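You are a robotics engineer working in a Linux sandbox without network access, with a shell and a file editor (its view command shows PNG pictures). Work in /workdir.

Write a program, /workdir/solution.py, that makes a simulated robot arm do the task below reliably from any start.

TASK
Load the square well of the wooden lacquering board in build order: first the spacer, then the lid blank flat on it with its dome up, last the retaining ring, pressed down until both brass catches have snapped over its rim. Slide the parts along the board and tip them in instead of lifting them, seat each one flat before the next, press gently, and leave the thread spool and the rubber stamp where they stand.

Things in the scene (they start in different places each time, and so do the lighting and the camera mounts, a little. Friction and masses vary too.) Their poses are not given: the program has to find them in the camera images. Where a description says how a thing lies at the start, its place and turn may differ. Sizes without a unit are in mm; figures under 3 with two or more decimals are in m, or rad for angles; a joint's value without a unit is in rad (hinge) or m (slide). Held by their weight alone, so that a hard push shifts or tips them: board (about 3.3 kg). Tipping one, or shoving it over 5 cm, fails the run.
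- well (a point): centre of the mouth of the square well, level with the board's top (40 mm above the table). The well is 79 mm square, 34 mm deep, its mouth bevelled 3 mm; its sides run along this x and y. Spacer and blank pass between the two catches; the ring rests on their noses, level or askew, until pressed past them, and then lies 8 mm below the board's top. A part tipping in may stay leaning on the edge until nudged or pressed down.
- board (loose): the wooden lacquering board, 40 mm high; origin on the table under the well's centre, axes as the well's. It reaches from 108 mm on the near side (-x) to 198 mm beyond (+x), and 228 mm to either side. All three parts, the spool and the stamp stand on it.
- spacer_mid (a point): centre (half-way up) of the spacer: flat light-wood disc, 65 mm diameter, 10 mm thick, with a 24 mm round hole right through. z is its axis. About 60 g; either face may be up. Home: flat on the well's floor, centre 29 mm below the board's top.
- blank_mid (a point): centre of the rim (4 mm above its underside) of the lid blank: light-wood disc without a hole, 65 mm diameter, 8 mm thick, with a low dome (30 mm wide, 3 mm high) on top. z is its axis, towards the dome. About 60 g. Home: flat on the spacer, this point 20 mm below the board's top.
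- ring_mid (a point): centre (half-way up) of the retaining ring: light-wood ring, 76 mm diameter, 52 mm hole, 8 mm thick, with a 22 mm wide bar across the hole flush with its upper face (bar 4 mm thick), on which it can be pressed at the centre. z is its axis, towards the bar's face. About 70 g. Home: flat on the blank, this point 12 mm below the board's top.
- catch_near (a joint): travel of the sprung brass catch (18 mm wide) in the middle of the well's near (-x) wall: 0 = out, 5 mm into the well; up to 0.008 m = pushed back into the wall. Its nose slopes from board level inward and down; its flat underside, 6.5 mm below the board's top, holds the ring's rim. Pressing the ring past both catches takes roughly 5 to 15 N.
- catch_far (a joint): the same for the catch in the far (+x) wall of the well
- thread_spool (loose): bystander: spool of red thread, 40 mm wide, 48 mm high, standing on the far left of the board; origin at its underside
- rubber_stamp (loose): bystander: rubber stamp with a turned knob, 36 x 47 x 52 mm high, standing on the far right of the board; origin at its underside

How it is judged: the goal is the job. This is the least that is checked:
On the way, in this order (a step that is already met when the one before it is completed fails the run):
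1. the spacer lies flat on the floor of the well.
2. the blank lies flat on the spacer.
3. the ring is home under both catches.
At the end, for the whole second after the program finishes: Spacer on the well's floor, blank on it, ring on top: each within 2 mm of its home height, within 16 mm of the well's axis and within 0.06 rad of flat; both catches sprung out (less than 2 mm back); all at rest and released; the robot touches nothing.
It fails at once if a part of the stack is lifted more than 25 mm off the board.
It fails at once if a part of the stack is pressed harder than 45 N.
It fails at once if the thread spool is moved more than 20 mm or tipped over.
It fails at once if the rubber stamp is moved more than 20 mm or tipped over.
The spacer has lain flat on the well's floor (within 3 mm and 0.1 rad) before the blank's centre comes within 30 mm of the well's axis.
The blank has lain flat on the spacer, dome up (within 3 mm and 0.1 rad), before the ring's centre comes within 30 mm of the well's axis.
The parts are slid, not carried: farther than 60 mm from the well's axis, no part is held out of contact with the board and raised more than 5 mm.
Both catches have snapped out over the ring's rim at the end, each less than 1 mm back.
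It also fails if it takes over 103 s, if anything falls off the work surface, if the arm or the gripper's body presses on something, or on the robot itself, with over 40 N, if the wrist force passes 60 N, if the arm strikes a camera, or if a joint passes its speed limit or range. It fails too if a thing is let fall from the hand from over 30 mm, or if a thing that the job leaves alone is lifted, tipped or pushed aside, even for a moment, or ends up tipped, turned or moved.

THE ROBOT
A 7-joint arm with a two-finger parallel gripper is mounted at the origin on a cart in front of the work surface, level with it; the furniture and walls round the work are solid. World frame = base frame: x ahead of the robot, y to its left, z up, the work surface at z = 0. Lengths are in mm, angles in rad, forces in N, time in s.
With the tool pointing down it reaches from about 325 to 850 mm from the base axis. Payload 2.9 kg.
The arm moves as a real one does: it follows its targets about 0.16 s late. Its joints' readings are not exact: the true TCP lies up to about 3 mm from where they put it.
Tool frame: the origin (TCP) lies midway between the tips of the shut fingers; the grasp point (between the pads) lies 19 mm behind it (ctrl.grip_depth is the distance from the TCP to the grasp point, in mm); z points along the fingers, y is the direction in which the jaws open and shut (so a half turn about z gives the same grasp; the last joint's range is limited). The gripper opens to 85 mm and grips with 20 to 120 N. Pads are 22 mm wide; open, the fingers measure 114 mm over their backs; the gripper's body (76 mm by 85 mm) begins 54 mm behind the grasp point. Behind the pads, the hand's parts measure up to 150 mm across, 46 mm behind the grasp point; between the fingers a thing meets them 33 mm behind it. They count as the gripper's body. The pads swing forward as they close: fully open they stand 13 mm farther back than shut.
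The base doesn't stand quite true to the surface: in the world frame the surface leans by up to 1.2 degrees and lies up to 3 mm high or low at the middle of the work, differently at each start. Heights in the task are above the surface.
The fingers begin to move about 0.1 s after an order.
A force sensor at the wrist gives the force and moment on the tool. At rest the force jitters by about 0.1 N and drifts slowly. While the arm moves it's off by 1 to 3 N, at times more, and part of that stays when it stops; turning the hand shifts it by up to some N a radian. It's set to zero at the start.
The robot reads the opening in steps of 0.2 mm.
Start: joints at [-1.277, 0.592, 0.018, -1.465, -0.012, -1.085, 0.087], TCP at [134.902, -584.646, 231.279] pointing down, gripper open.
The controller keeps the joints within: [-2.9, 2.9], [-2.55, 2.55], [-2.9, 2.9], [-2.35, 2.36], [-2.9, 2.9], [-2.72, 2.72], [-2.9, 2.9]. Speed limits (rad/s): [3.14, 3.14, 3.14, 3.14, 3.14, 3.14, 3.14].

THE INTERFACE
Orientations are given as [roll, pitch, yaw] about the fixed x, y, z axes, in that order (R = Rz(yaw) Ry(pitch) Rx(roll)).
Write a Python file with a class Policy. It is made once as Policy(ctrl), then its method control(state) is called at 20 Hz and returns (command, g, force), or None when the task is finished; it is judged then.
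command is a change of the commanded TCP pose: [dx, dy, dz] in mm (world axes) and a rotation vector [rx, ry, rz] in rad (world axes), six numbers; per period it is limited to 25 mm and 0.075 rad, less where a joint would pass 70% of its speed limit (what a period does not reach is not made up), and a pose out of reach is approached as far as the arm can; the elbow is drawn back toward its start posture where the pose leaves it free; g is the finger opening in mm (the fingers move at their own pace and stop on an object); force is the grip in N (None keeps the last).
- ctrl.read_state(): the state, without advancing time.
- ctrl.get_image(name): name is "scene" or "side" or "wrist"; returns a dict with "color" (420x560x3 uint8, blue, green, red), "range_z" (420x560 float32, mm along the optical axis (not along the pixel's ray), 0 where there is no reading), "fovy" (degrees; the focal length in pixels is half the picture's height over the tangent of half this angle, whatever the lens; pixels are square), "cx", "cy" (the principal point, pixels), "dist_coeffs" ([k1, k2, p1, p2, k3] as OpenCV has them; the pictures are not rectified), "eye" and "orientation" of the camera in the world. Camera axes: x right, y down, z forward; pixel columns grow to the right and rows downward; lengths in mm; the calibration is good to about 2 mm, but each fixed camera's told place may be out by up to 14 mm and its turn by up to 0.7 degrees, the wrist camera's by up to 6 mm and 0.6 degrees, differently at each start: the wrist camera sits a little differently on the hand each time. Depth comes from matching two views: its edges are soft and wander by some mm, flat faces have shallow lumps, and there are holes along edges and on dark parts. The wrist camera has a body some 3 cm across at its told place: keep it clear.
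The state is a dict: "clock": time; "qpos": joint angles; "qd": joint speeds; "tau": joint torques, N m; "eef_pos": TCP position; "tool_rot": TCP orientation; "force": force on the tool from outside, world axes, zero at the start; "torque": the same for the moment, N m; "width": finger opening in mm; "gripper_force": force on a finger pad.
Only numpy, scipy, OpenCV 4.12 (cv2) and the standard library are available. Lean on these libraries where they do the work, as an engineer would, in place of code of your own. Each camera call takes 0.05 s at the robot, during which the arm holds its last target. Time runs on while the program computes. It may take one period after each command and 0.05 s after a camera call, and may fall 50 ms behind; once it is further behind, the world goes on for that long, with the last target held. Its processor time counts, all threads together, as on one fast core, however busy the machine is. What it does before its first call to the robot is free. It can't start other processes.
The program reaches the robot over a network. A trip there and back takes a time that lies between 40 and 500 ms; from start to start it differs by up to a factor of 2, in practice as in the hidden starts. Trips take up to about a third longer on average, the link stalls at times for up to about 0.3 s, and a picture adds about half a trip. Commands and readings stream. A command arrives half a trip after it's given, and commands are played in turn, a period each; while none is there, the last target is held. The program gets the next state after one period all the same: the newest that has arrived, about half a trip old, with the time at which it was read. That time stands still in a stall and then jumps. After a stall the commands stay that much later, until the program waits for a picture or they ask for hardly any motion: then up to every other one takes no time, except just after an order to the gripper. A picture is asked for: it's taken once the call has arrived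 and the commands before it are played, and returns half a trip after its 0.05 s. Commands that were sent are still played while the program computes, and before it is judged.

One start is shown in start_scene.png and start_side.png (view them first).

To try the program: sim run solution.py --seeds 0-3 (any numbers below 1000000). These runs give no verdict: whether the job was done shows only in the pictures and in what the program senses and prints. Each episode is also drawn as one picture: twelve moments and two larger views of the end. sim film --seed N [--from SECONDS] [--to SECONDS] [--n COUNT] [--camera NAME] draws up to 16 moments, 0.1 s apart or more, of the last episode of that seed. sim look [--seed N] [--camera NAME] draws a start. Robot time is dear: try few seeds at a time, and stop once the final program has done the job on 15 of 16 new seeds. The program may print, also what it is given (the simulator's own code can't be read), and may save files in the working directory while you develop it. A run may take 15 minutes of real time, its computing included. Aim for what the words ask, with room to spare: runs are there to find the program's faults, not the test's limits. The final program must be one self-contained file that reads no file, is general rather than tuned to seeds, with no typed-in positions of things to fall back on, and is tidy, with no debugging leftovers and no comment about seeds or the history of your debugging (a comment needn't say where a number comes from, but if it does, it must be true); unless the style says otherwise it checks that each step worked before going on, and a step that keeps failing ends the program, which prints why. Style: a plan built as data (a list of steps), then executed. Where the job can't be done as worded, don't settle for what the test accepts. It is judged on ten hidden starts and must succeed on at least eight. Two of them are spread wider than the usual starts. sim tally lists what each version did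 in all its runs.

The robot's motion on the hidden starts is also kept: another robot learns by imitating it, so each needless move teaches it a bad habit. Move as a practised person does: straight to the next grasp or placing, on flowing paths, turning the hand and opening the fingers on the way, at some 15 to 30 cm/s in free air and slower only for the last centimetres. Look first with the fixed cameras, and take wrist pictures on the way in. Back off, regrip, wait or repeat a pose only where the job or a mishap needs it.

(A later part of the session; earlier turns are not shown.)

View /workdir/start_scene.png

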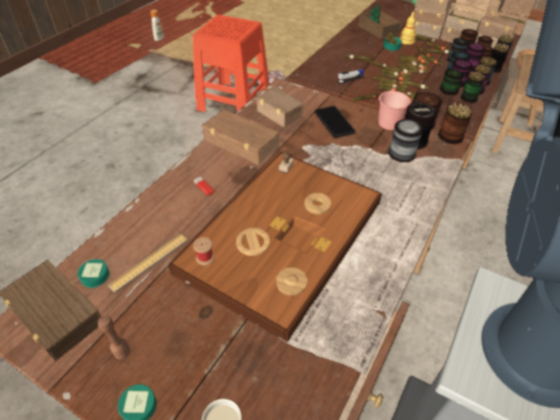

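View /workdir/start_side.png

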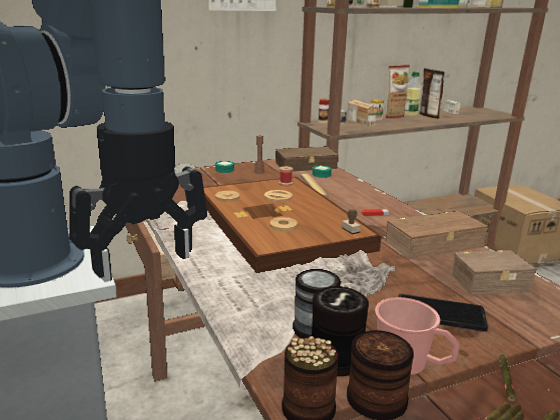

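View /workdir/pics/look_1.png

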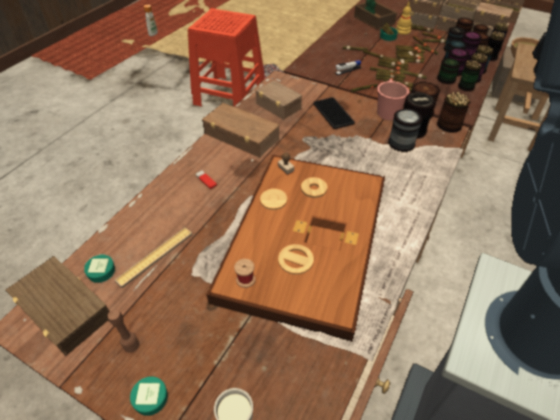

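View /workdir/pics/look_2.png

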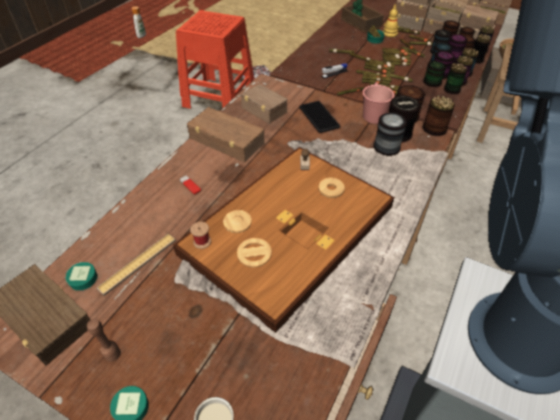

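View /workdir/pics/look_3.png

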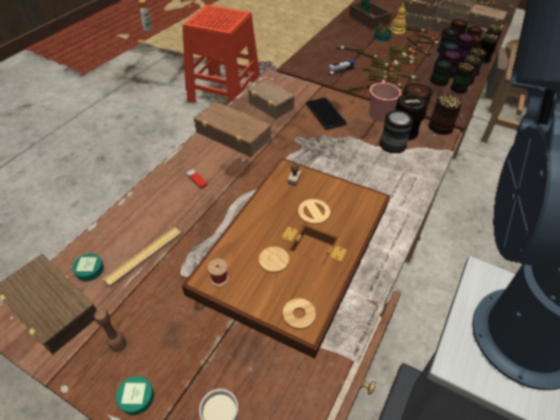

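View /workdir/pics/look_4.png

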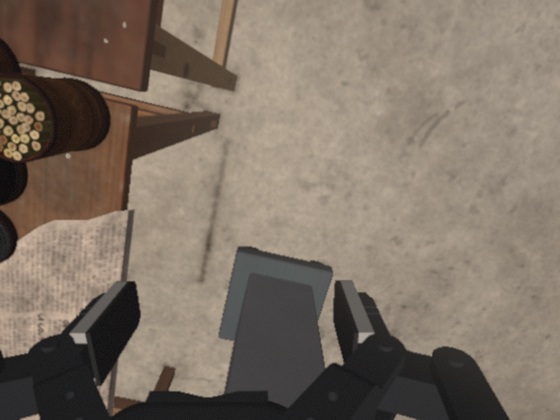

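```bash
mkdir -p /workdir/dev/data; cd /workdir; cat > dev/cap.py <<'E'
import numpy as np, pickle, time, os
class Policy:
    def __init__(s, ctrl):
        s.c=ctrl
        print([a for a in dir(ctrl) if not a.startswith('_')], ctrl.grip_depth)
    def control(s, st):
        d={'st':st}
        print(st)
        for n in ('scene','side','wrist'):
            d[n]=s.c.get_image(n)
            print(n,{k:v for k,v in d[n].items() if k not in('color','range_z')}, s.c.read_state()['clock'])
        k=len([f for f in os.listdir('dev/data') if f.startswith('cap')])
        pickle.dump(d,open('dev/data/cap_%d_%d.pkl'%(k,int(d['scene']['eye'][0]*100)),'wb'))
        return None
E
time sim run dev/cap.py --seeds 0-3; ls dev/data
```

```text
seed 0: ran (2.33 s)
  peaks (forces smoothed over 0.04 s; joint_speed as a share of its limit): {'wrist_N': 0.14, 'joint_speed': 0.0}
  printed:
    ['MotionError', 'get_image', 'grip_depth', 'read_state'] 18.700000000000003
    {'clock': 0.0, 'qpos': array([-1.27730952,  0.59202465,  0.01993807, -1.46511207, -0.01048566,
           -1.08495621,  0.0872175 ]), 'qd': array([-0.00758187, -0.00177003, -0.00565439,  0.00128091,  0.00051131,
            0.00382918,  0.00038327]), 'tau': array([-8.58564554e-01, -1.25679566e+02, -6.86272813e+00,  4.00631010e+01,
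           -1.81032893e+00,  4.40444789e-02,  2.09912370e-02]), 'eef_pos': array([ 136.2010295 , -584.28680716,  230.91020385]), 'tool_rot': array([-3.13977711e+00,  5.36633734e-04, -1.34309317e+00]), 'force': array([0., 0., 0.]), 'torque': array([-0.00179746, -0.00116266, -0.00270366]), 'gripper_force': 0.0, 'width': 85.36}
    scene {'fovy': 51.3775155542832, 'cx': 282.933838901706, 'cy': 208.99509607504118, 'dist_coeffs': array([-0.03703765,  0.        ,  0.        ,  0.        ,  0.        ]), 'eye': array([239.83831843, 563.25306559, 811.77842898]), 'orientation': array([-2.40958435,  0.0201025 , -2.69458309])} 0.2417
    side {'fovy': 43.74791200495989, 'cx': 272.8799532487483, 'cy': 207.41711899360723, 'dist_coeffs': array([0.06712107, 0.        , 0.        , 0.        , 0.        ]), 'eye': array([   16.85607836, -1132.10175184,   521.48124639]), 'orientation': array([-1.93177549,  0.0339887 , -0.47593956])} 0.575
    wrist {'fovy': 63.793405738173846, 'cx': 276.7129919656608, 'cy': 210.7481976284305, 'dist_coeffs': array([-0.01981681,  0.        ,  0.        ,  0.        ,  0.        ]), 'eye': array([ 138.19063851, -663.78258375,  373.841434  ]), 'orientation': array([ 2.82562687,  0.00345561, -2.91333232])} 0.9167
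seed 1: ran (2.44 s)
  peaks (forces smoothed over 0.04 s; joint_speed as a share of its limit): {'wrist_N': 0.16, 'joint_speed': 0.0}
  printed:
    ['MotionError', 'get_image', 'grip_depth', 'read_state'] 18.700000000000003
    {'clock': 0.0, 'qpos': array([-1.27760725,  0.59203581,  0.01979284, -1.46512301, -0.01052674,
           -1.08491065,  0.08719546]), 'qd': array([-0.00686494, -0.00077627, -0.00039233,  0.00347872,  0.00066197,
            0.00190294,  0.00107359]), 'tau': array([ 1.03839005e+00, -1.26185427e+02, -6.49854258e+00,  3.99691077e+01,
           -1.72770517e+00,  3.14579580e-02,  2.06447593e-02]), 'eef_pos': array([ 135.93224943, -584.34628393,  230.91595906]), 'tool_rot': array([-3.13989181e+00,  5.04721401e-04, -1.34347020e+00]), 'force': array([0., 0., 0.]), 'torque': array([ 0.002668  , -0.00610427,  0.00180601]), 'gripper_force': 0.0, 'width': 85.36}
    scene {'fovy': 51.3775155542832, 'cx': 282.933838901706, 'cy': 208.99509607504118, 'dist_coeffs': array([-0.03703765,  0.        ,  0.        ,  0.        ,  0.        ]), 'eye': array([272.4280751 , 593.84901889, 801.69366823]), 'orientation': array([-2.40608335, -0.00873356, -2.63099884])} 0.2583
    side {'fovy': 43.74791200495989, 'cx': 272.8799532487483, 'cy': 207.41711899360723, 'dist_coeffs': array([0.06712107, 0.        , 0.        , 0.        , 0.        ]), 'eye': array([   43.76497047, -1121.45541864,   565.00186426]), 'orientation': array([-1.98650716,  0.0264419 , -0.46787302])} 0.6167
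    wrist {'fovy': 63.793405738173846, 'cx': 276.7129919656608, 'cy': 210.7481976284305, 'dist_coeffs': array([-0.01981681,  0.        ,  0.        ,  0.        ,  0.        ]), 'eye': array([ 137.98514672, -663.82291452,  373.84580563]), 'orientation': array([ 2.8256556 ,  0.00338852, -2.91361955])} 1.0333
seed 2: ran (2.38 s)
  peaks (forces smoothed over 0.04 s; joint_speed as a share of its limit): {'wrist_N': 0.67, 'joint_speed': 0.0}
  printed:
    ['MotionError', 'get_image', 'grip_depth', 'read_state'] 18.700000000000003
    {'clock': 0.0, 'qpos': array([-1.27726837,  0.60204283,  0.02004723, -1.47153603, -0.01044977,
           -1.08490274,  0.08720272]), 'qd': array([-0.00788026, -0.00209589, -0.00628353,  0.00087993, -0.00178539,
            0.00041982,  0.00043323]), 'tau': array([-1.37022892e+00, -8.11083516e+01, -7.10080367e+00,  2.26631759e+01,
           -1.80128240e+00, -8.63576107e-02, -3.53120408e-03]), 'eef_pos': array([ 134.8597111 , -579.62184842,  222.8286467 ]), 'tool_rot': array([-3.14086515,  0.01688857, -1.34290137]), 'force': array([0., 0., 0.]), 'torque': array([ 0.00067193,  0.00350549, -0.00190922]), 'gripper_force': 0.0, 'width': 85.36}
    scene {'fovy': 51.3775155542832, 'cx': 282.933838901706, 'cy': 208.99509607504118, 'dist_coeffs': array([-0.03703765,  0.        ,  0.        ,  0.        ,  0.        ]), 'eye': array([229.48706109, 567.21063805, 809.53971435]), 'orientation': array([-2.41431217,  0.01111383, -2.64611227])} 0.275
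    side {'fovy': 43.74791200495989, 'cx': 272.8799532487483, 'cy': 207.41711899360723, 'dist_coeffs': array([0.06712107, 0.        , 0.        , 0.        , 0.        ]), 'eye': array([   39.86541107, -1129.72080896,   533.79784703]), 'orientation': array([-1.91915107,  0.01845712, -0.46036438])} 0.6167
    wrist {'fovy': 63.793405738173846, 'cx': 276.7129919656608, 'cy': 210.7481976284305, 'dist_coeffs': array([-0.01981681,  0.        ,  0.        ,  0.        ,  0.        ]), 'eye': array([ 137.57831707, -661.35698268,  364.64481498]), 'orientation': array([ 2.80953042e+00,  2.36497407e-03, -2.91310218e+00])} 0.9583
seed 3: ran (2.34 s)
  peaks (forces smoothed over 0.04 s; joint_speed as a share of its limit): {'wrist_N': 0.35, 'joint_speed': 0.0}
  printed:
    ['MotionError', 'get_image', 'grip_depth', 'read_state'] 18.700000000000003
    {'clock': 0.0, 'qpos': array([-1.27711142,  0.6019113 ,  0.02010754, -1.46463422, -0.01043286,
           -1.0848929 ,  0.0872063 ]), 'qd': array([-7.78854888e-03, -3.02593550e-03, -7.90244693e-03,  1.38986993e-03,
           -2.49990340e-03, -1.94726011e-03, -6.42680859e-06]), 'tau': array([-2.33308219e+00, -8.20979842e+01, -7.60118869e+00,  3.92628053e+01,
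           -1.83363822e+00, -9.68641848e-03,  2.53648522e-02]), 'eef_pos': array([ 136.10559289, -583.15677259,  225.13397814]), 'tool_rot': array([-3.14024015,  0.00987302, -1.34277651]), 'force': array([0., 0., 0.]), 'torque': array([-0.00177567, -0.0024685 , -0.00377477]), 'gripper_force': 0.0, 'width': 85.36}
    scene {'fovy': 51.3775155542832, 'cx': 282.933838901706, 'cy': 208.99509607504118, 'dist_coeffs': array([-0.03703765,  0.        ,  0.        ,  0.        ,  0.        ]), 'eye': array([228.50580191, 587.24699287, 802.370713  ]), 'orientation': array([-2.39164633,  0.00486614, -2.62673242])} 0.25
    side {'fovy': 43.74791200495989, 'cx': 272.8799532487483, 'cy': 207.41711899360723, 'dist_coeffs': array([0.06712107, 0.        , 0.        , 0.        , 0.        ]), 'eye': array([    5.41216997, -1124.18217429,   529.79078933]), 'orientation': array([-1.94684072, -0.04785827, -0.4611838 ])} 0.575
    wrist {'fovy': 63.793405738173846, 'cx': 276.7129919656608, 'cy': 210.7481976284305, 'dist_coeffs': array([-0.01981681,  0.        ,  0.        ,  0.        ,  0.        ]), 'eye': array([ 138.45500006, -663.89464724,  367.27782921]), 'orientation': array([ 2.81615306,  0.00295565, -2.91304632])} 0.9417
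4 run
cap_0_22850.pkl
cap_1_22948.pkl
cap_2_27242.pkl
cap_3_23983.pkl

real	0m5.513s
user	0m0.023s
sys	0m0.013s
```

```bash
cd /workdir; cat > dev/util.py <<'E'
import numpy as np, cv2, pickle
from scipy.spatial.transform import Rotation as Ro
def cloud(im):
    h,w=im['range_z'].shape
    f=h/2/np.tan(np.radians(im['fovy'])/2)
    K=np.array([[f,0,im['cx']],[0,f,im['cy']],[0,0,1]])
    u,v=np.meshgrid(np.arange(w),np.arange(h))
    n=cv2.undistortPoints(np.stack([u,v],-1).reshape(-1,1,2).astype(np.float32),K,np.array(im['dist_coeffs'])).reshape(h,w,2)
    ray=np.concatenate([n,np.ones((h,w,1))],-1)
    R=Ro.from_euler('xyz',im['orientation']).as_matrix()
    return (ray*im['range_z'][...,None])@R.T+im['eye'], im['range_z']>0
def proj(im,P):
    h,w=im['range_z'].shape
    f=h/2/np.tan(np.radians(im['fovy'])/2)
    R=Ro.from_euler('xyz',im['orientation']).as_matrix()
    c=(P-im['eye'])@R
    x=c[...,0]/c[...,2];y=c[...,1]/c[...,2]
    k=1+im['dist_coeffs'][0]*(x*x+y*y)
    return (f*x*k+im['cx']).astype(np.float32),(f*y*k+im['cy']).astype(np.float32)
def top(im,z,x0=300,x1=900,y0=-350,y1=350,s=1):
    X,Y=np.meshgrid(np.arange(x1,x0,-s),np.arange(y1,y0,-s),indexing='ij')
    u,v=proj(im,np.stack([X,Y,np.full(X.shape,z)],-1).astype(float))
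    P,ok=cloud(im)
    Z=np.where(ok,P[...,2],-100).astype(np.float32)
    return cv2.remap(im['color'],u,v,cv2.INTER_CUBIC),cv2.remap(Z,u,v,cv2.INTER_NEAREST)
def cm(Z,a,b): return cv2.applyColorMap(np.clip((Z-a)/(b-a)*255,0,255).astype(np.uint8),cv2.COLORMAP_TURBO)
E
cat > dev/v1.py <<'E'
import sys,glob; sys.path.insert(0,'dev')
from util import *
rows=[]
for f in sorted(glob.glob('dev/data/cap*'))[:2]:
    d=pickle.load(open(f,'rb'))
    c,Z=top(d['scene'],40); c2,Z2=top(d['side'],40)
    rows.append(np.hstack([c,cm(Z,10,70),c2]))
cv2.imwrite('pics/v.png',np.vstack(rows))
E
python3 dev/v1.py
```

View /workdir/pics/v.png

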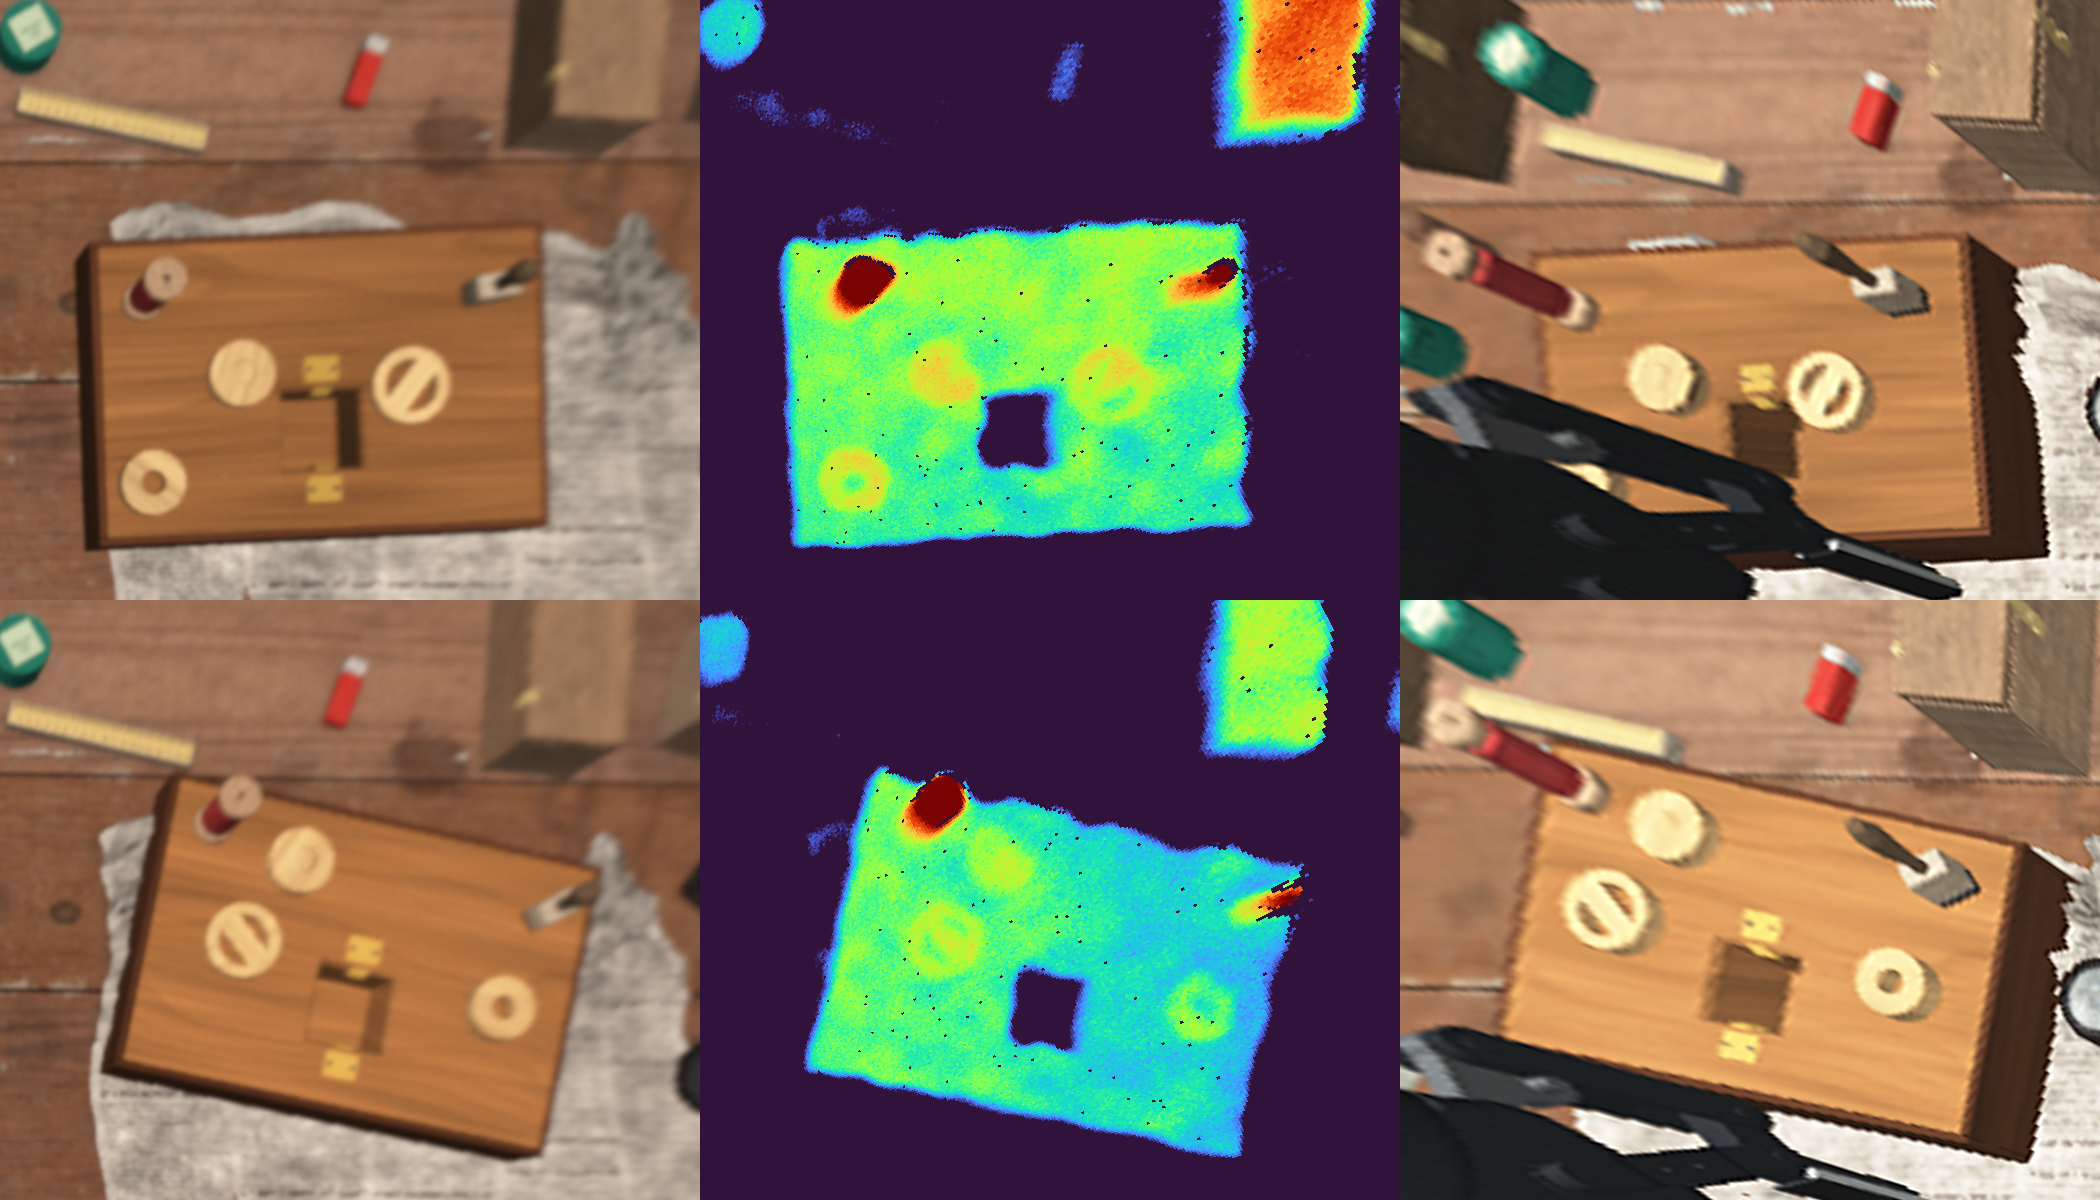

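```bash
cd /workdir; python3 -m pip list 2>/dev/null; for s in $(seq 4 19); do sim look --seed $s; done | tail -1; python3 - <<'E'
import cv2,numpy as np
ims=[cv2.resize(cv2.imread(f'/workdir/pics/look_{i}.png')[120:370,140:430],None,fx=1.6,fy=1.6,interpolation=cv2.INTER_CUBIC) for i in range(5,21)]
cv2.imwrite('/workdir/pics/v.png',np.vstack([np.hstack(ims[i*4:i*4+4]) for i in range(4)]))
E
```

View /workdir/pics/v.png

```text
picture: /workdir/pics/look_20.png
```

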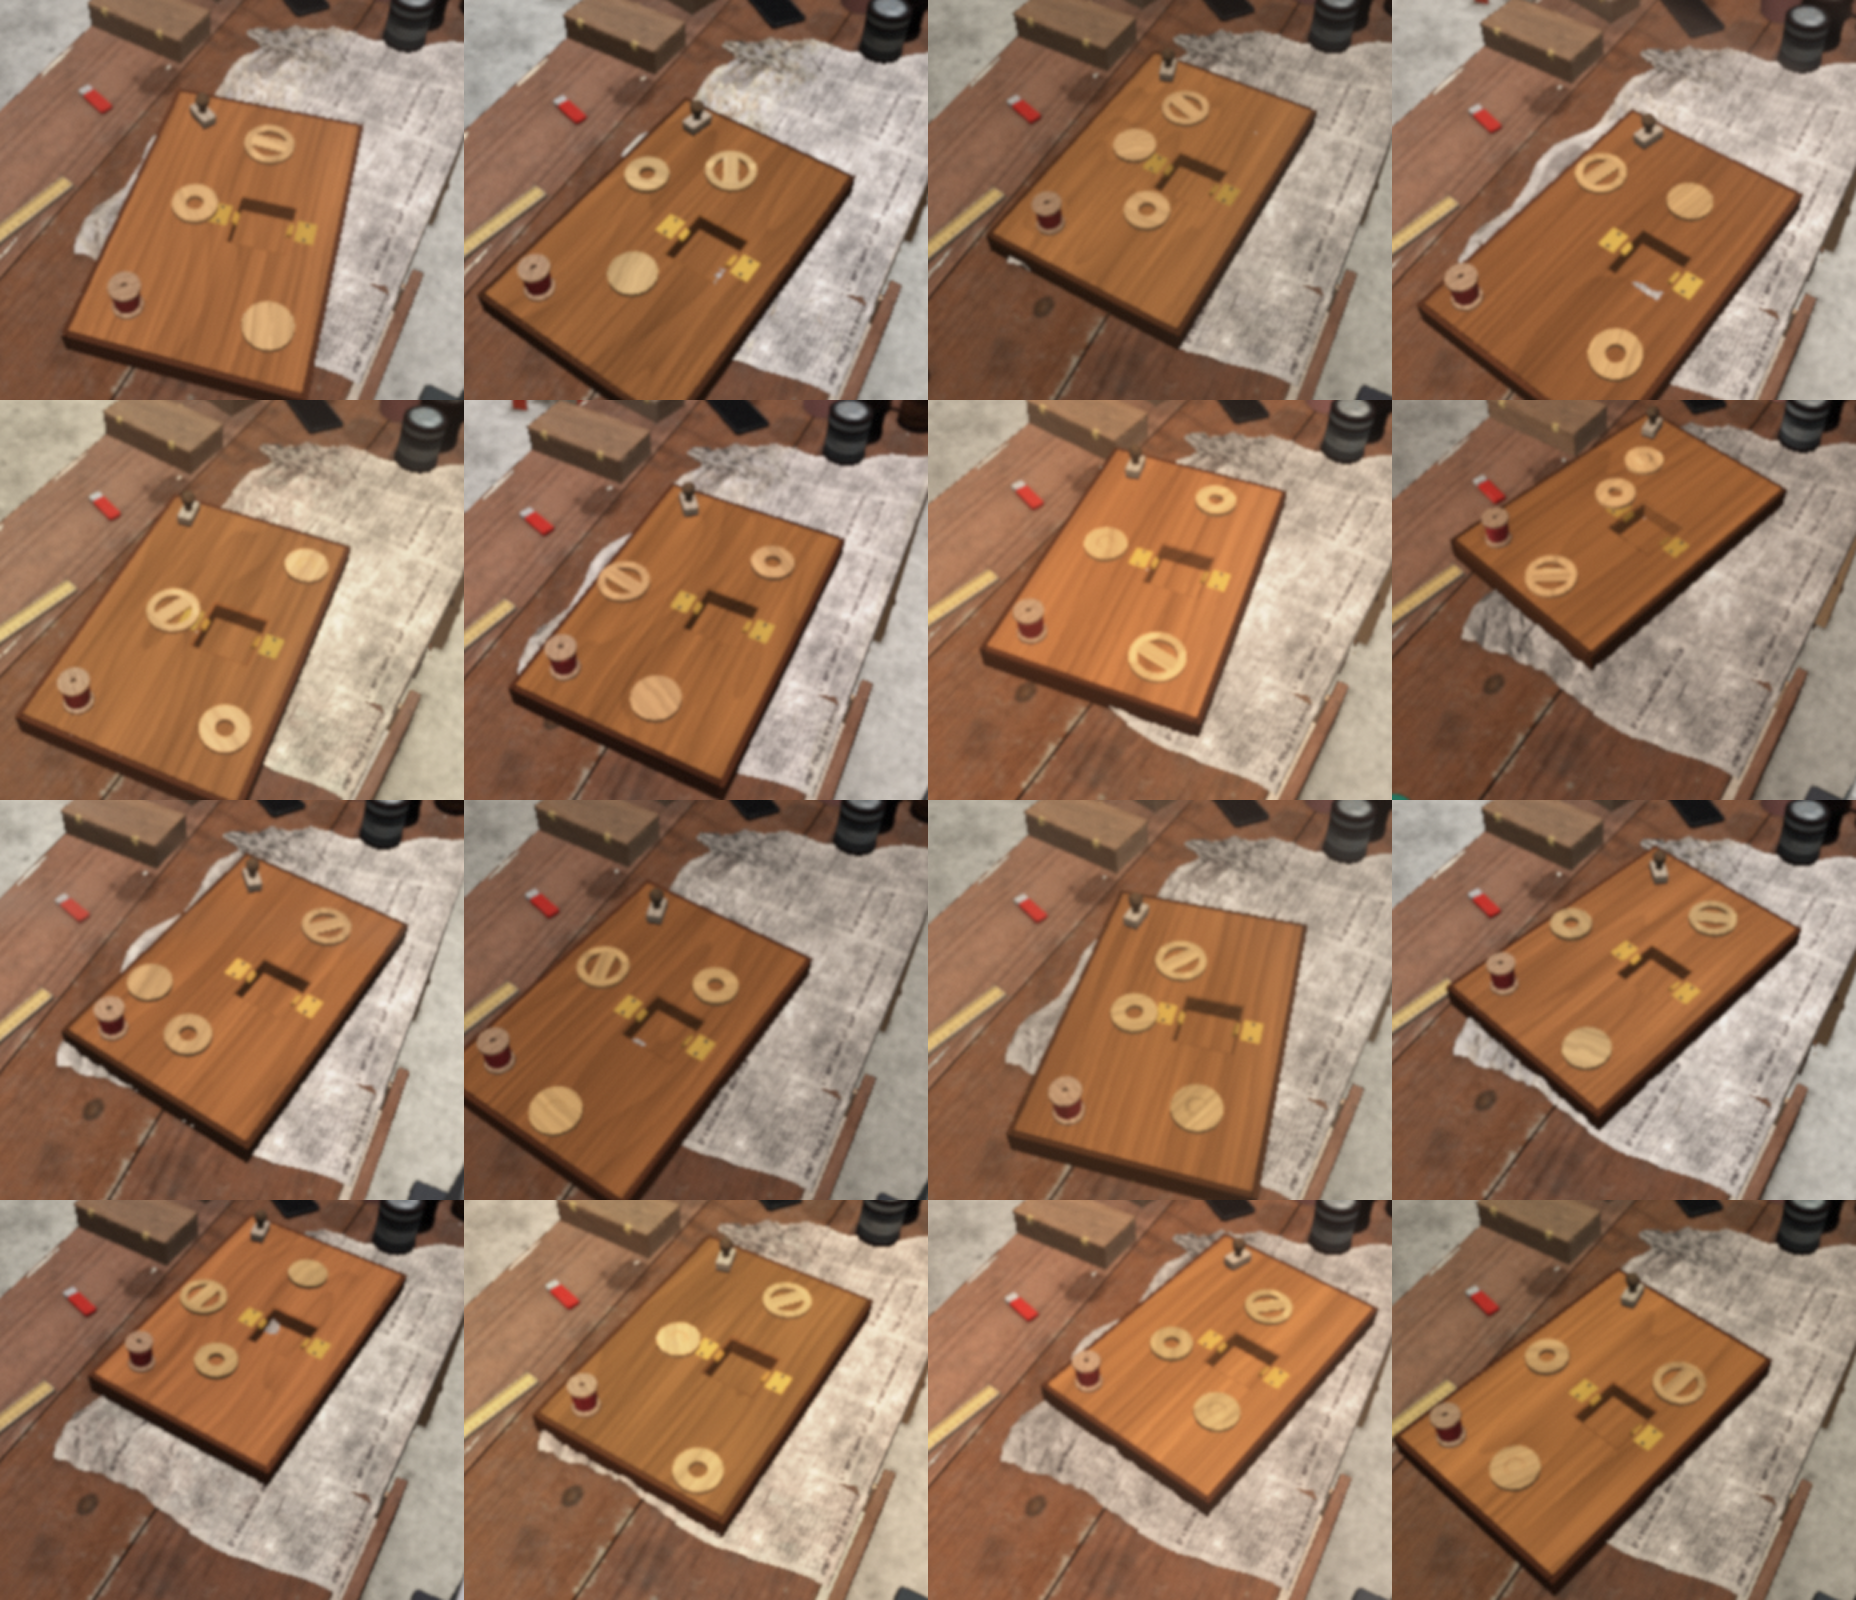

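```bash
cd /workdir; cat > dev/v2.py <<'E'
import sys,glob; sys.path.insert(0,'dev')
from util import *
np.set_printoptions(precision=2,suppress=True,linewidth=200)
for k,f in enumerate(sorted(glob.glob('dev/data/probe*'))):
    log,ims=pickle.load(open(f,'rb'))
    W=[i for i in ims if i[0]=='wrist']
    a=[i[1]['color'] for i in W[1:]]; b=[]
    for n,im,st,j in W:
        R=Ro.from_euler('xyz',st['tool_rot']).as_matrix()
        P,ok=cloud(im)
        print(j,st['clock'],st['eef_pos'],log[j-1][1],st['width'],R.T@(im['eye']-st['eef_pos']),Ro.from_matrix(R.T@Ro.from_euler('xyz',im['orientation']).as_matrix()).as_euler('xyz',degrees=True))
        b.append(cm(np.where(ok,P[...,2],-100),0,70))
    b=b[1:]
    cv2.imwrite(f'pics/v{k}.png',np.vstack([np.hstack(a[:3]),np.hstack(b[:3]),np.hstack(a[3:]),np.hstack(b[3:])]))
    if k==0:
      for st,p,r in log[:100:3]+log[-140::4]: print(round(st['clock'],2),st['eef_pos'],p,st['eef_pos']-p,st['force'],st['width'])
E
python3 dev/v2.py
```

View /workdir/pics/v0.png

View /workdir/pics/film_6_3.png

```text
80 4.625 [477.14  77.05 206.79] [480.  80. 200.] 40.04 [  84.94   18.79 -145.75] [-18.12  -0.16  90.06]
90 5.4917 [479.13  78.65 206.13] [480.  80. 200.] 40.04 [  77.68   15.66 -142.87] [-18.06  -0.08  89.93]
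120 7.3167 [477.34  78.13 115.77] [480.  80. 110.] 40.04 [  77.62   15.21 -143.58] [-18.12  -0.2   89.96]
170 10.275 [439.86  -1.61 208.94] [440.   0. 200.] 0.0 [  77.54   16.09 -140.93] [-18.27  -0.09  90.  ]
220 13.175 [478.8  -81.81 206.09] [480. -80. 200.] 40.04 [  77.28   15.65 -142.9 ] [-18.11  -0.09  89.98]
260 15.6833 [ 417.15 -112.18   65.63] [ 420. -110.   60.] 40.04 [  77.1    14.03 -142.6 ] [-18.06  -0.27  90.08]
401 23.825 [ 419.21 -111.64   34.15] [ 420. -110.   28.] 40.04 [  77.76   15.67 -142.82] [-18.09  -0.1   89.96]
0.0 [ 136.11 -583.16  225.13] [ 136.59 -582.63  225.2 ] [-0.49 -0.52 -0.06] [0. 0. 0.] 85.36
0.38 [ 136.02 -583.24  225.24] [ 143.49 -575.23  226.11] [-7.48 -8.02 -0.87] [-0.19  0.03  0.03] 85.36
0.53 [ 136.13 -583.21  225.21] [ 157.52 -560.18  227.96] [-21.39 -23.03  -2.76] [-0.04 -0.26  0.03] 85.36
0.7 [ 137.12 -582.81  225.55] [ 177.34 -538.91  230.58] [-40.22 -43.89  -5.03] [-0.88 -0.24 -0.7 ] 66.22
0.85 [ 145.37 -574.38  230.62] [ 201.61 -512.87  233.79] [-56.24 -61.51  -3.16] [-0.54  0.19 -0.36] 44.00000000000001
0.98 [ 159.   -559.45  234.5 ] [ 229.   -483.49  237.41] [-69.99 -75.97  -2.9 ] [-0.22 -0.25 -0.27] 40.04
1.15 [ 182.33 -535.21  238.48] [ 258.17 -452.19  241.26] [-75.84 -83.03  -2.78] [-0.58 -0.22 -0.22] 40.04
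1.29 [ 205.92 -510.16  241.79] [ 287.78 -420.41  245.17] [-81.85 -89.74  -3.38] [-0.21 -0.4  -0.12] 40.04
1.44 [ 233.71 -480.62  245.83] [ 316.5  -389.59  248.97] [-82.8  -91.03  -3.14] [ 0.62 -0.2   0.45] 40.04
1.57 [ 259.53 -453.18  249.56] [ 343.   -361.16  252.47] [-83.47 -92.02  -2.9 ] [-0.09 -0.5   0.32] 40.04
1.74 [ 290.87 -419.32  253.86] [ 365.93 -336.55  255.5 ] [-75.07 -82.76  -1.64] [ 0.84 -1.2   0.73] 40.04
1.9 [ 321.27 -387.19  257.89] [ 383.97 -317.2   257.88] [-62.7  -69.98   0.01] [ 0.11 -0.69 -0.95] 40.04
2.03 [ 345.63 -362.61  260.94] [ 395.77 -304.54  259.44] [-50.14 -58.07   1.49] [-0.76  0.28  0.29] 40.04
2.2 [ 371.39 -336.67  263.89] [ 400. -300.  260.] [-28.61 -36.67   3.89] [ 0.22  0.4  -0.03] 40.04
2.34 [ 385.95 -318.29  264.63] [ 401.28 -293.91  259.04] [-15.34 -24.38   5.6 ] [ 0.47  0.41 -0.27] 40.04
2.49 [ 393.52 -304.45  264.64] [ 404.86 -276.92  256.36] [-11.34 -27.54   8.29] [-0.32  0.46 -0.68] 40.04
2.65 [ 397.93 -301.32  266.97] [ 410.33 -250.94  252.25] [-12.4  -50.38  14.72] [ 0.27 -0.49 -0.14] 40.04
2.8 [ 403.34 -293.64  266.81] [ 417.28 -217.92  247.04] [-13.94 -75.72  19.77] [ 0.31 -1.47  0.36] 40.04
2.93 [ 404.53 -274.56  261.99] [ 425.31 -179.77  241.02] [-20.78 -94.8   20.98] [-0.77 -0.54 -0.52] 40.04
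3.08 [ 410.99 -247.49  257.99] [ 434.02 -138.4   234.48] [ -23.03 -109.09   23.5 ] [-1.12 -0.5  -0.49] 40.04
3.24 [ 418.29 -212.66  252.98] [443.   -95.76 227.75] [ -24.71 -116.9    25.23] [ 0.29 -1.07 -0.19] 40.04
3.4 [ 426.02 -173.24  246.99] [451.84 -53.76 221.12] [ -25.82 -119.48   25.87] [-0.45 -0.66 -0.29] 40.04
3.52 [ 431.71 -142.91  242.33] [460.14 -14.32 214.89] [ -28.43 -128.59   27.44] [-0.36  0.18  0.26] 40.04
3.69 [442.3  -94.24 236.09] [467.5   20.62 209.38] [ -25.2  -114.87   26.72] [0.39 0.18 0.16] 40.04
3.85 [452.96 -50.48 233.21] [473.51  49.16 204.87] [-20.55 -99.64  28.34] [-0.19 -0.49  0.41] 40.04
3.99 [458.27 -13.92 226.37] [477.76  69.36 201.68] [-19.49 -83.28  24.69] [ 0.68 -0.33  0.5 ] 40.04
4.12 [460.09  16.08 218.97] [479.85  79.3  200.11] [-19.76 -63.22  18.86] [-0.12  0.03 -0.52] 40.04
4.67 [477.42  77.49 206.43] [480.  80. 200.] [-2.58 -2.51  6.43] [ 0.03  0.11 -0.13] 40.04
4.82 [478.29  77.88 206.43] [480.  80. 200.] [-1.71 -2.12  6.43] [-0.22  0.02  0.01] 40.04
4.98 [478.84  78.47 206.44] [480.  80. 200.] [-1.16 -1.53  6.44] [-0.33 -0.17 -0.25] 40.04
5.13 [479.35  80.1  206.08] [480.    80.   199.35] [-0.65  0.1   6.73] [ 0.21  0.23 -0.16] 40.04
5.66 [479.06  78.63 206.11] [480.    80.   190.64] [-0.94 -1.37 15.47] [-0.02 -0.14 -0.17] 40.04
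5.8 [479.02  78.56 206.12] [480.    80.   174.64] [-0.98 -1.44 31.47] [ 0.14 -0.03 -0.2 ] 40.04
5.94 [479.88  78.71 204.44] [480.  80. 155.] [-0.12 -1.29 49.44] [-0.17  0.15  0.15] 40.04
18.8 [ 418.8  -111.48   50.23] [ 420.  -110.    42.4] [-1.2  -1.48  7.83] [-0.19 -0.18  0.02] 40.04
18.98 [ 418.8  -111.47   49.49] [ 420.  -110.    41.6] [-1.2  -1.47  7.89] [-0.18 -0.16  0.12] 40.04
19.19 [ 418.81 -111.47   48.66] [ 420.  -110.    40.8] [-1.19 -1.47  7.86] [-0.28 -0.29 -0.09] 40.04
19.4 [ 418.81 -111.47   47.82] [ 420. -110.   40.] [-1.19 -1.47  7.82] [-0.16 -0.51 -0.03] 40.04
19.59 [ 418.8  -111.49   47.07] [ 420.  -110.    39.2] [-1.2  -1.49  7.87] [-0.06 -0.36  0.13] 40.04
19.78 [ 418.8  -111.46   46.29] [ 420.  -110.    38.4] [-1.2  -1.46  7.89] [-0.04 -0.52  0.07] 40.04
20.0 [ 418.8  -111.47   45.43] [ 420.  -110.    37.6] [-1.2  -1.47  7.83] [-0.26  0.03  0.33] 40.04
20.2 [ 418.8  -111.48   44.63] [ 420.  -110.    36.8] [-1.2  -1.48  7.83] [-0.19 -0.2   0.08] 40.04
20.38 [ 418.81 -111.48   43.93] [ 420. -110.   36.] [-1.19 -1.48  7.93] [-0.44 -0.14  0.08] 40.04
20.6 [ 418.81 -111.47   43.02] [ 420.  -110.    35.2] [-1.19 -1.47  7.82] [-0.21 -0.29  0.01] 40.04
20.8 [ 418.8  -111.48   42.23] [ 420.  -110.    34.4] [-1.2  -1.48  7.83] [-0.25 -0.22  0.02] 40.04
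20.97 [ 418.8  -111.48   41.56] [ 420.  -110.    33.6] [-1.2  -1.48  7.96] [-0.12 -0.13 -0.04] 40.04
21.18 [ 418.81 -111.47   40.69] [ 420.  -110.    32.8] [-1.19 -1.47  7.89] [-0.13 -0.15 -0.03] 40.04
21.39 [ 418.79 -111.48   39.85] [ 420. -110.   32.] [-1.21 -1.48  7.85] [-0.12 -0.3   0.21] 40.04
21.6 [ 418.81 -111.47   39.03] [ 420.  -110.    31.2] [-1.19 -1.47  7.83] [-0.31 -0.21  0.14] 40.04
21.78 [ 418.81 -111.5    38.3 ] [ 420.  -110.    30.4] [-1.19 -1.5   7.9 ] [-0.14 -0.23  0.09] 40.04
22.0 [ 418.8  -111.49   37.44] [ 420.  -110.    29.6] [-1.2  -1.49  7.84] [-0.06 -0.19 -0.09] 40.04
22.19 [ 418.8  -111.48   36.66] [ 420.  -110.    28.8] [-1.2  -1.48  7.86] [-0.2  -0.21  0.12] 40.04
22.39 [ 418.8  -111.49   35.87] [ 420. -110.   28.] [-1.2  -1.49  7.87] [-0.25 -0.17  0.01] 40.04
22.59 [ 418.81 -111.48   35.06] [ 420. -110.   28.] [-1.19 -1.48  7.06] [-0.14 -0.3   0.25] 40.04
22.8 [ 418.77 -111.49   34.26] [ 420. -110.   28.] [-1.23 -1.49  6.26] [-0.06 -0.32  0.03] 40.04
22.98 [ 418.81 -111.5    34.14] [ 420. -110.   28.] [-1.19 -1.5   6.14] [ 0.07 -0.05  0.04] 40.04
23.18 [ 418.96 -111.53   34.18] [ 420. -110.   28.] [-1.04 -1.53  6.18] [-0.01 -0.19  0.31] 40.04
23.39 [ 419.04 -111.57   34.16] [ 420. -110.   28.] [-0.96 -1.57  6.16] [ 0.04 -0.18  0.13] 40.04
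23.97 [ 419.21 -111.64   34.13] [ 420.   -110.     28.19] [-0.79 -1.64  5.94] [ 0.01 -0.14  0.03] 40.04
24.17 [ 419.22 -111.66   34.15] [ 420.  -110.    28.7] [-0.78 -1.66  5.45] [-0.02 -0.31 -0.06] 40.04
24.35 [ 419.32 -111.93   34.27] [ 420.   -110.     29.41] [-0.68 -1.93  4.86] [-0.03 -0.01  0.01] 40.04
24.57 [ 419.67 -111.69   34.44] [ 420.  -110.    30.2] [-0.33 -1.69  4.24] [-0.25 -0.09  0.06] 40.04
24.76 [ 419.81 -111.94   34.62] [ 420.   -110.     30.96] [-0.19 -1.94  3.66] [-0.2  -0.36  0.1 ] 40.04
24.95 [ 418.14 -111.52   34.81] [ 420.   -110.     31.58] [-1.86 -1.52  3.22] [-0.11 -0.18  0.06] 40.04
25.17 [ 417.39 -111.42   35.01] [ 420.   -110.     31.95] [-2.61 -1.42  3.06] [-0.11 -0.07 -0.02] 40.04
25.36 [ 417.59 -111.41   36.07] [ 420. -110.   32.] [-2.41 -1.41  4.07] [ 0.11 -0.3   0.07] 40.04
25.57 [ 418.73 -111.51   37.93] [ 420.   -110.     32.79] [-1.27 -1.51  5.14] [-0.14 -0.07 -0.05] 40.04
25.77 [ 418.75 -111.48   38.1 ] [ 420.   -110.     47.05] [-1.25 -1.48 -8.94] [-0.16 -0.16 -0.01] 40.04
25.98 [ 418.12 -111.32   38.8 ] [ 420.   -110.     65.75] [ -1.88  -1.32 -26.95] [-0.11 -0.36 -1.01] 40.04
80 4.6583 [478.35  73.32 209.05] [480.  80. 200.] 40.04 [  84.98   18.8  -145.63] [-18.12  -0.16  90.06]
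90 5.5 [480.37  75.19 208.4 ] [480.  80. 200.] 40.04 [  77.64   15.65 -142.76] [-18.06  -0.07  89.93]
120 7.4 [478.39  74.56 117.78] [480.  80. 110.] 40.04 [  77.61   15.07 -143.93] [-18.13  -0.24  89.96]
170 10.325 [441.14  -5.11 211.31] [440.   0. 200.] 0.0 [  77.57   16.06 -141.05] [-18.27  -0.09  89.99]
220 13.1917 [480.06 -85.43 208.44] [480. -80. 200.] 40.04 [  77.33   15.66 -142.86] [-18.11  -0.09  89.97]
260 15.5833 [ 417.52 -116.11   67.78] [ 420. -110.   60.] 40.04 [  76.61   14.74 -142.94] [-18.08  -0.19  90.12]
401 23.7083 [ 420.44 -115.17   36.45] [ 420. -110.   28.] 40.04 [  77.76   15.68 -142.82] [-18.09  -0.1   89.97]
```

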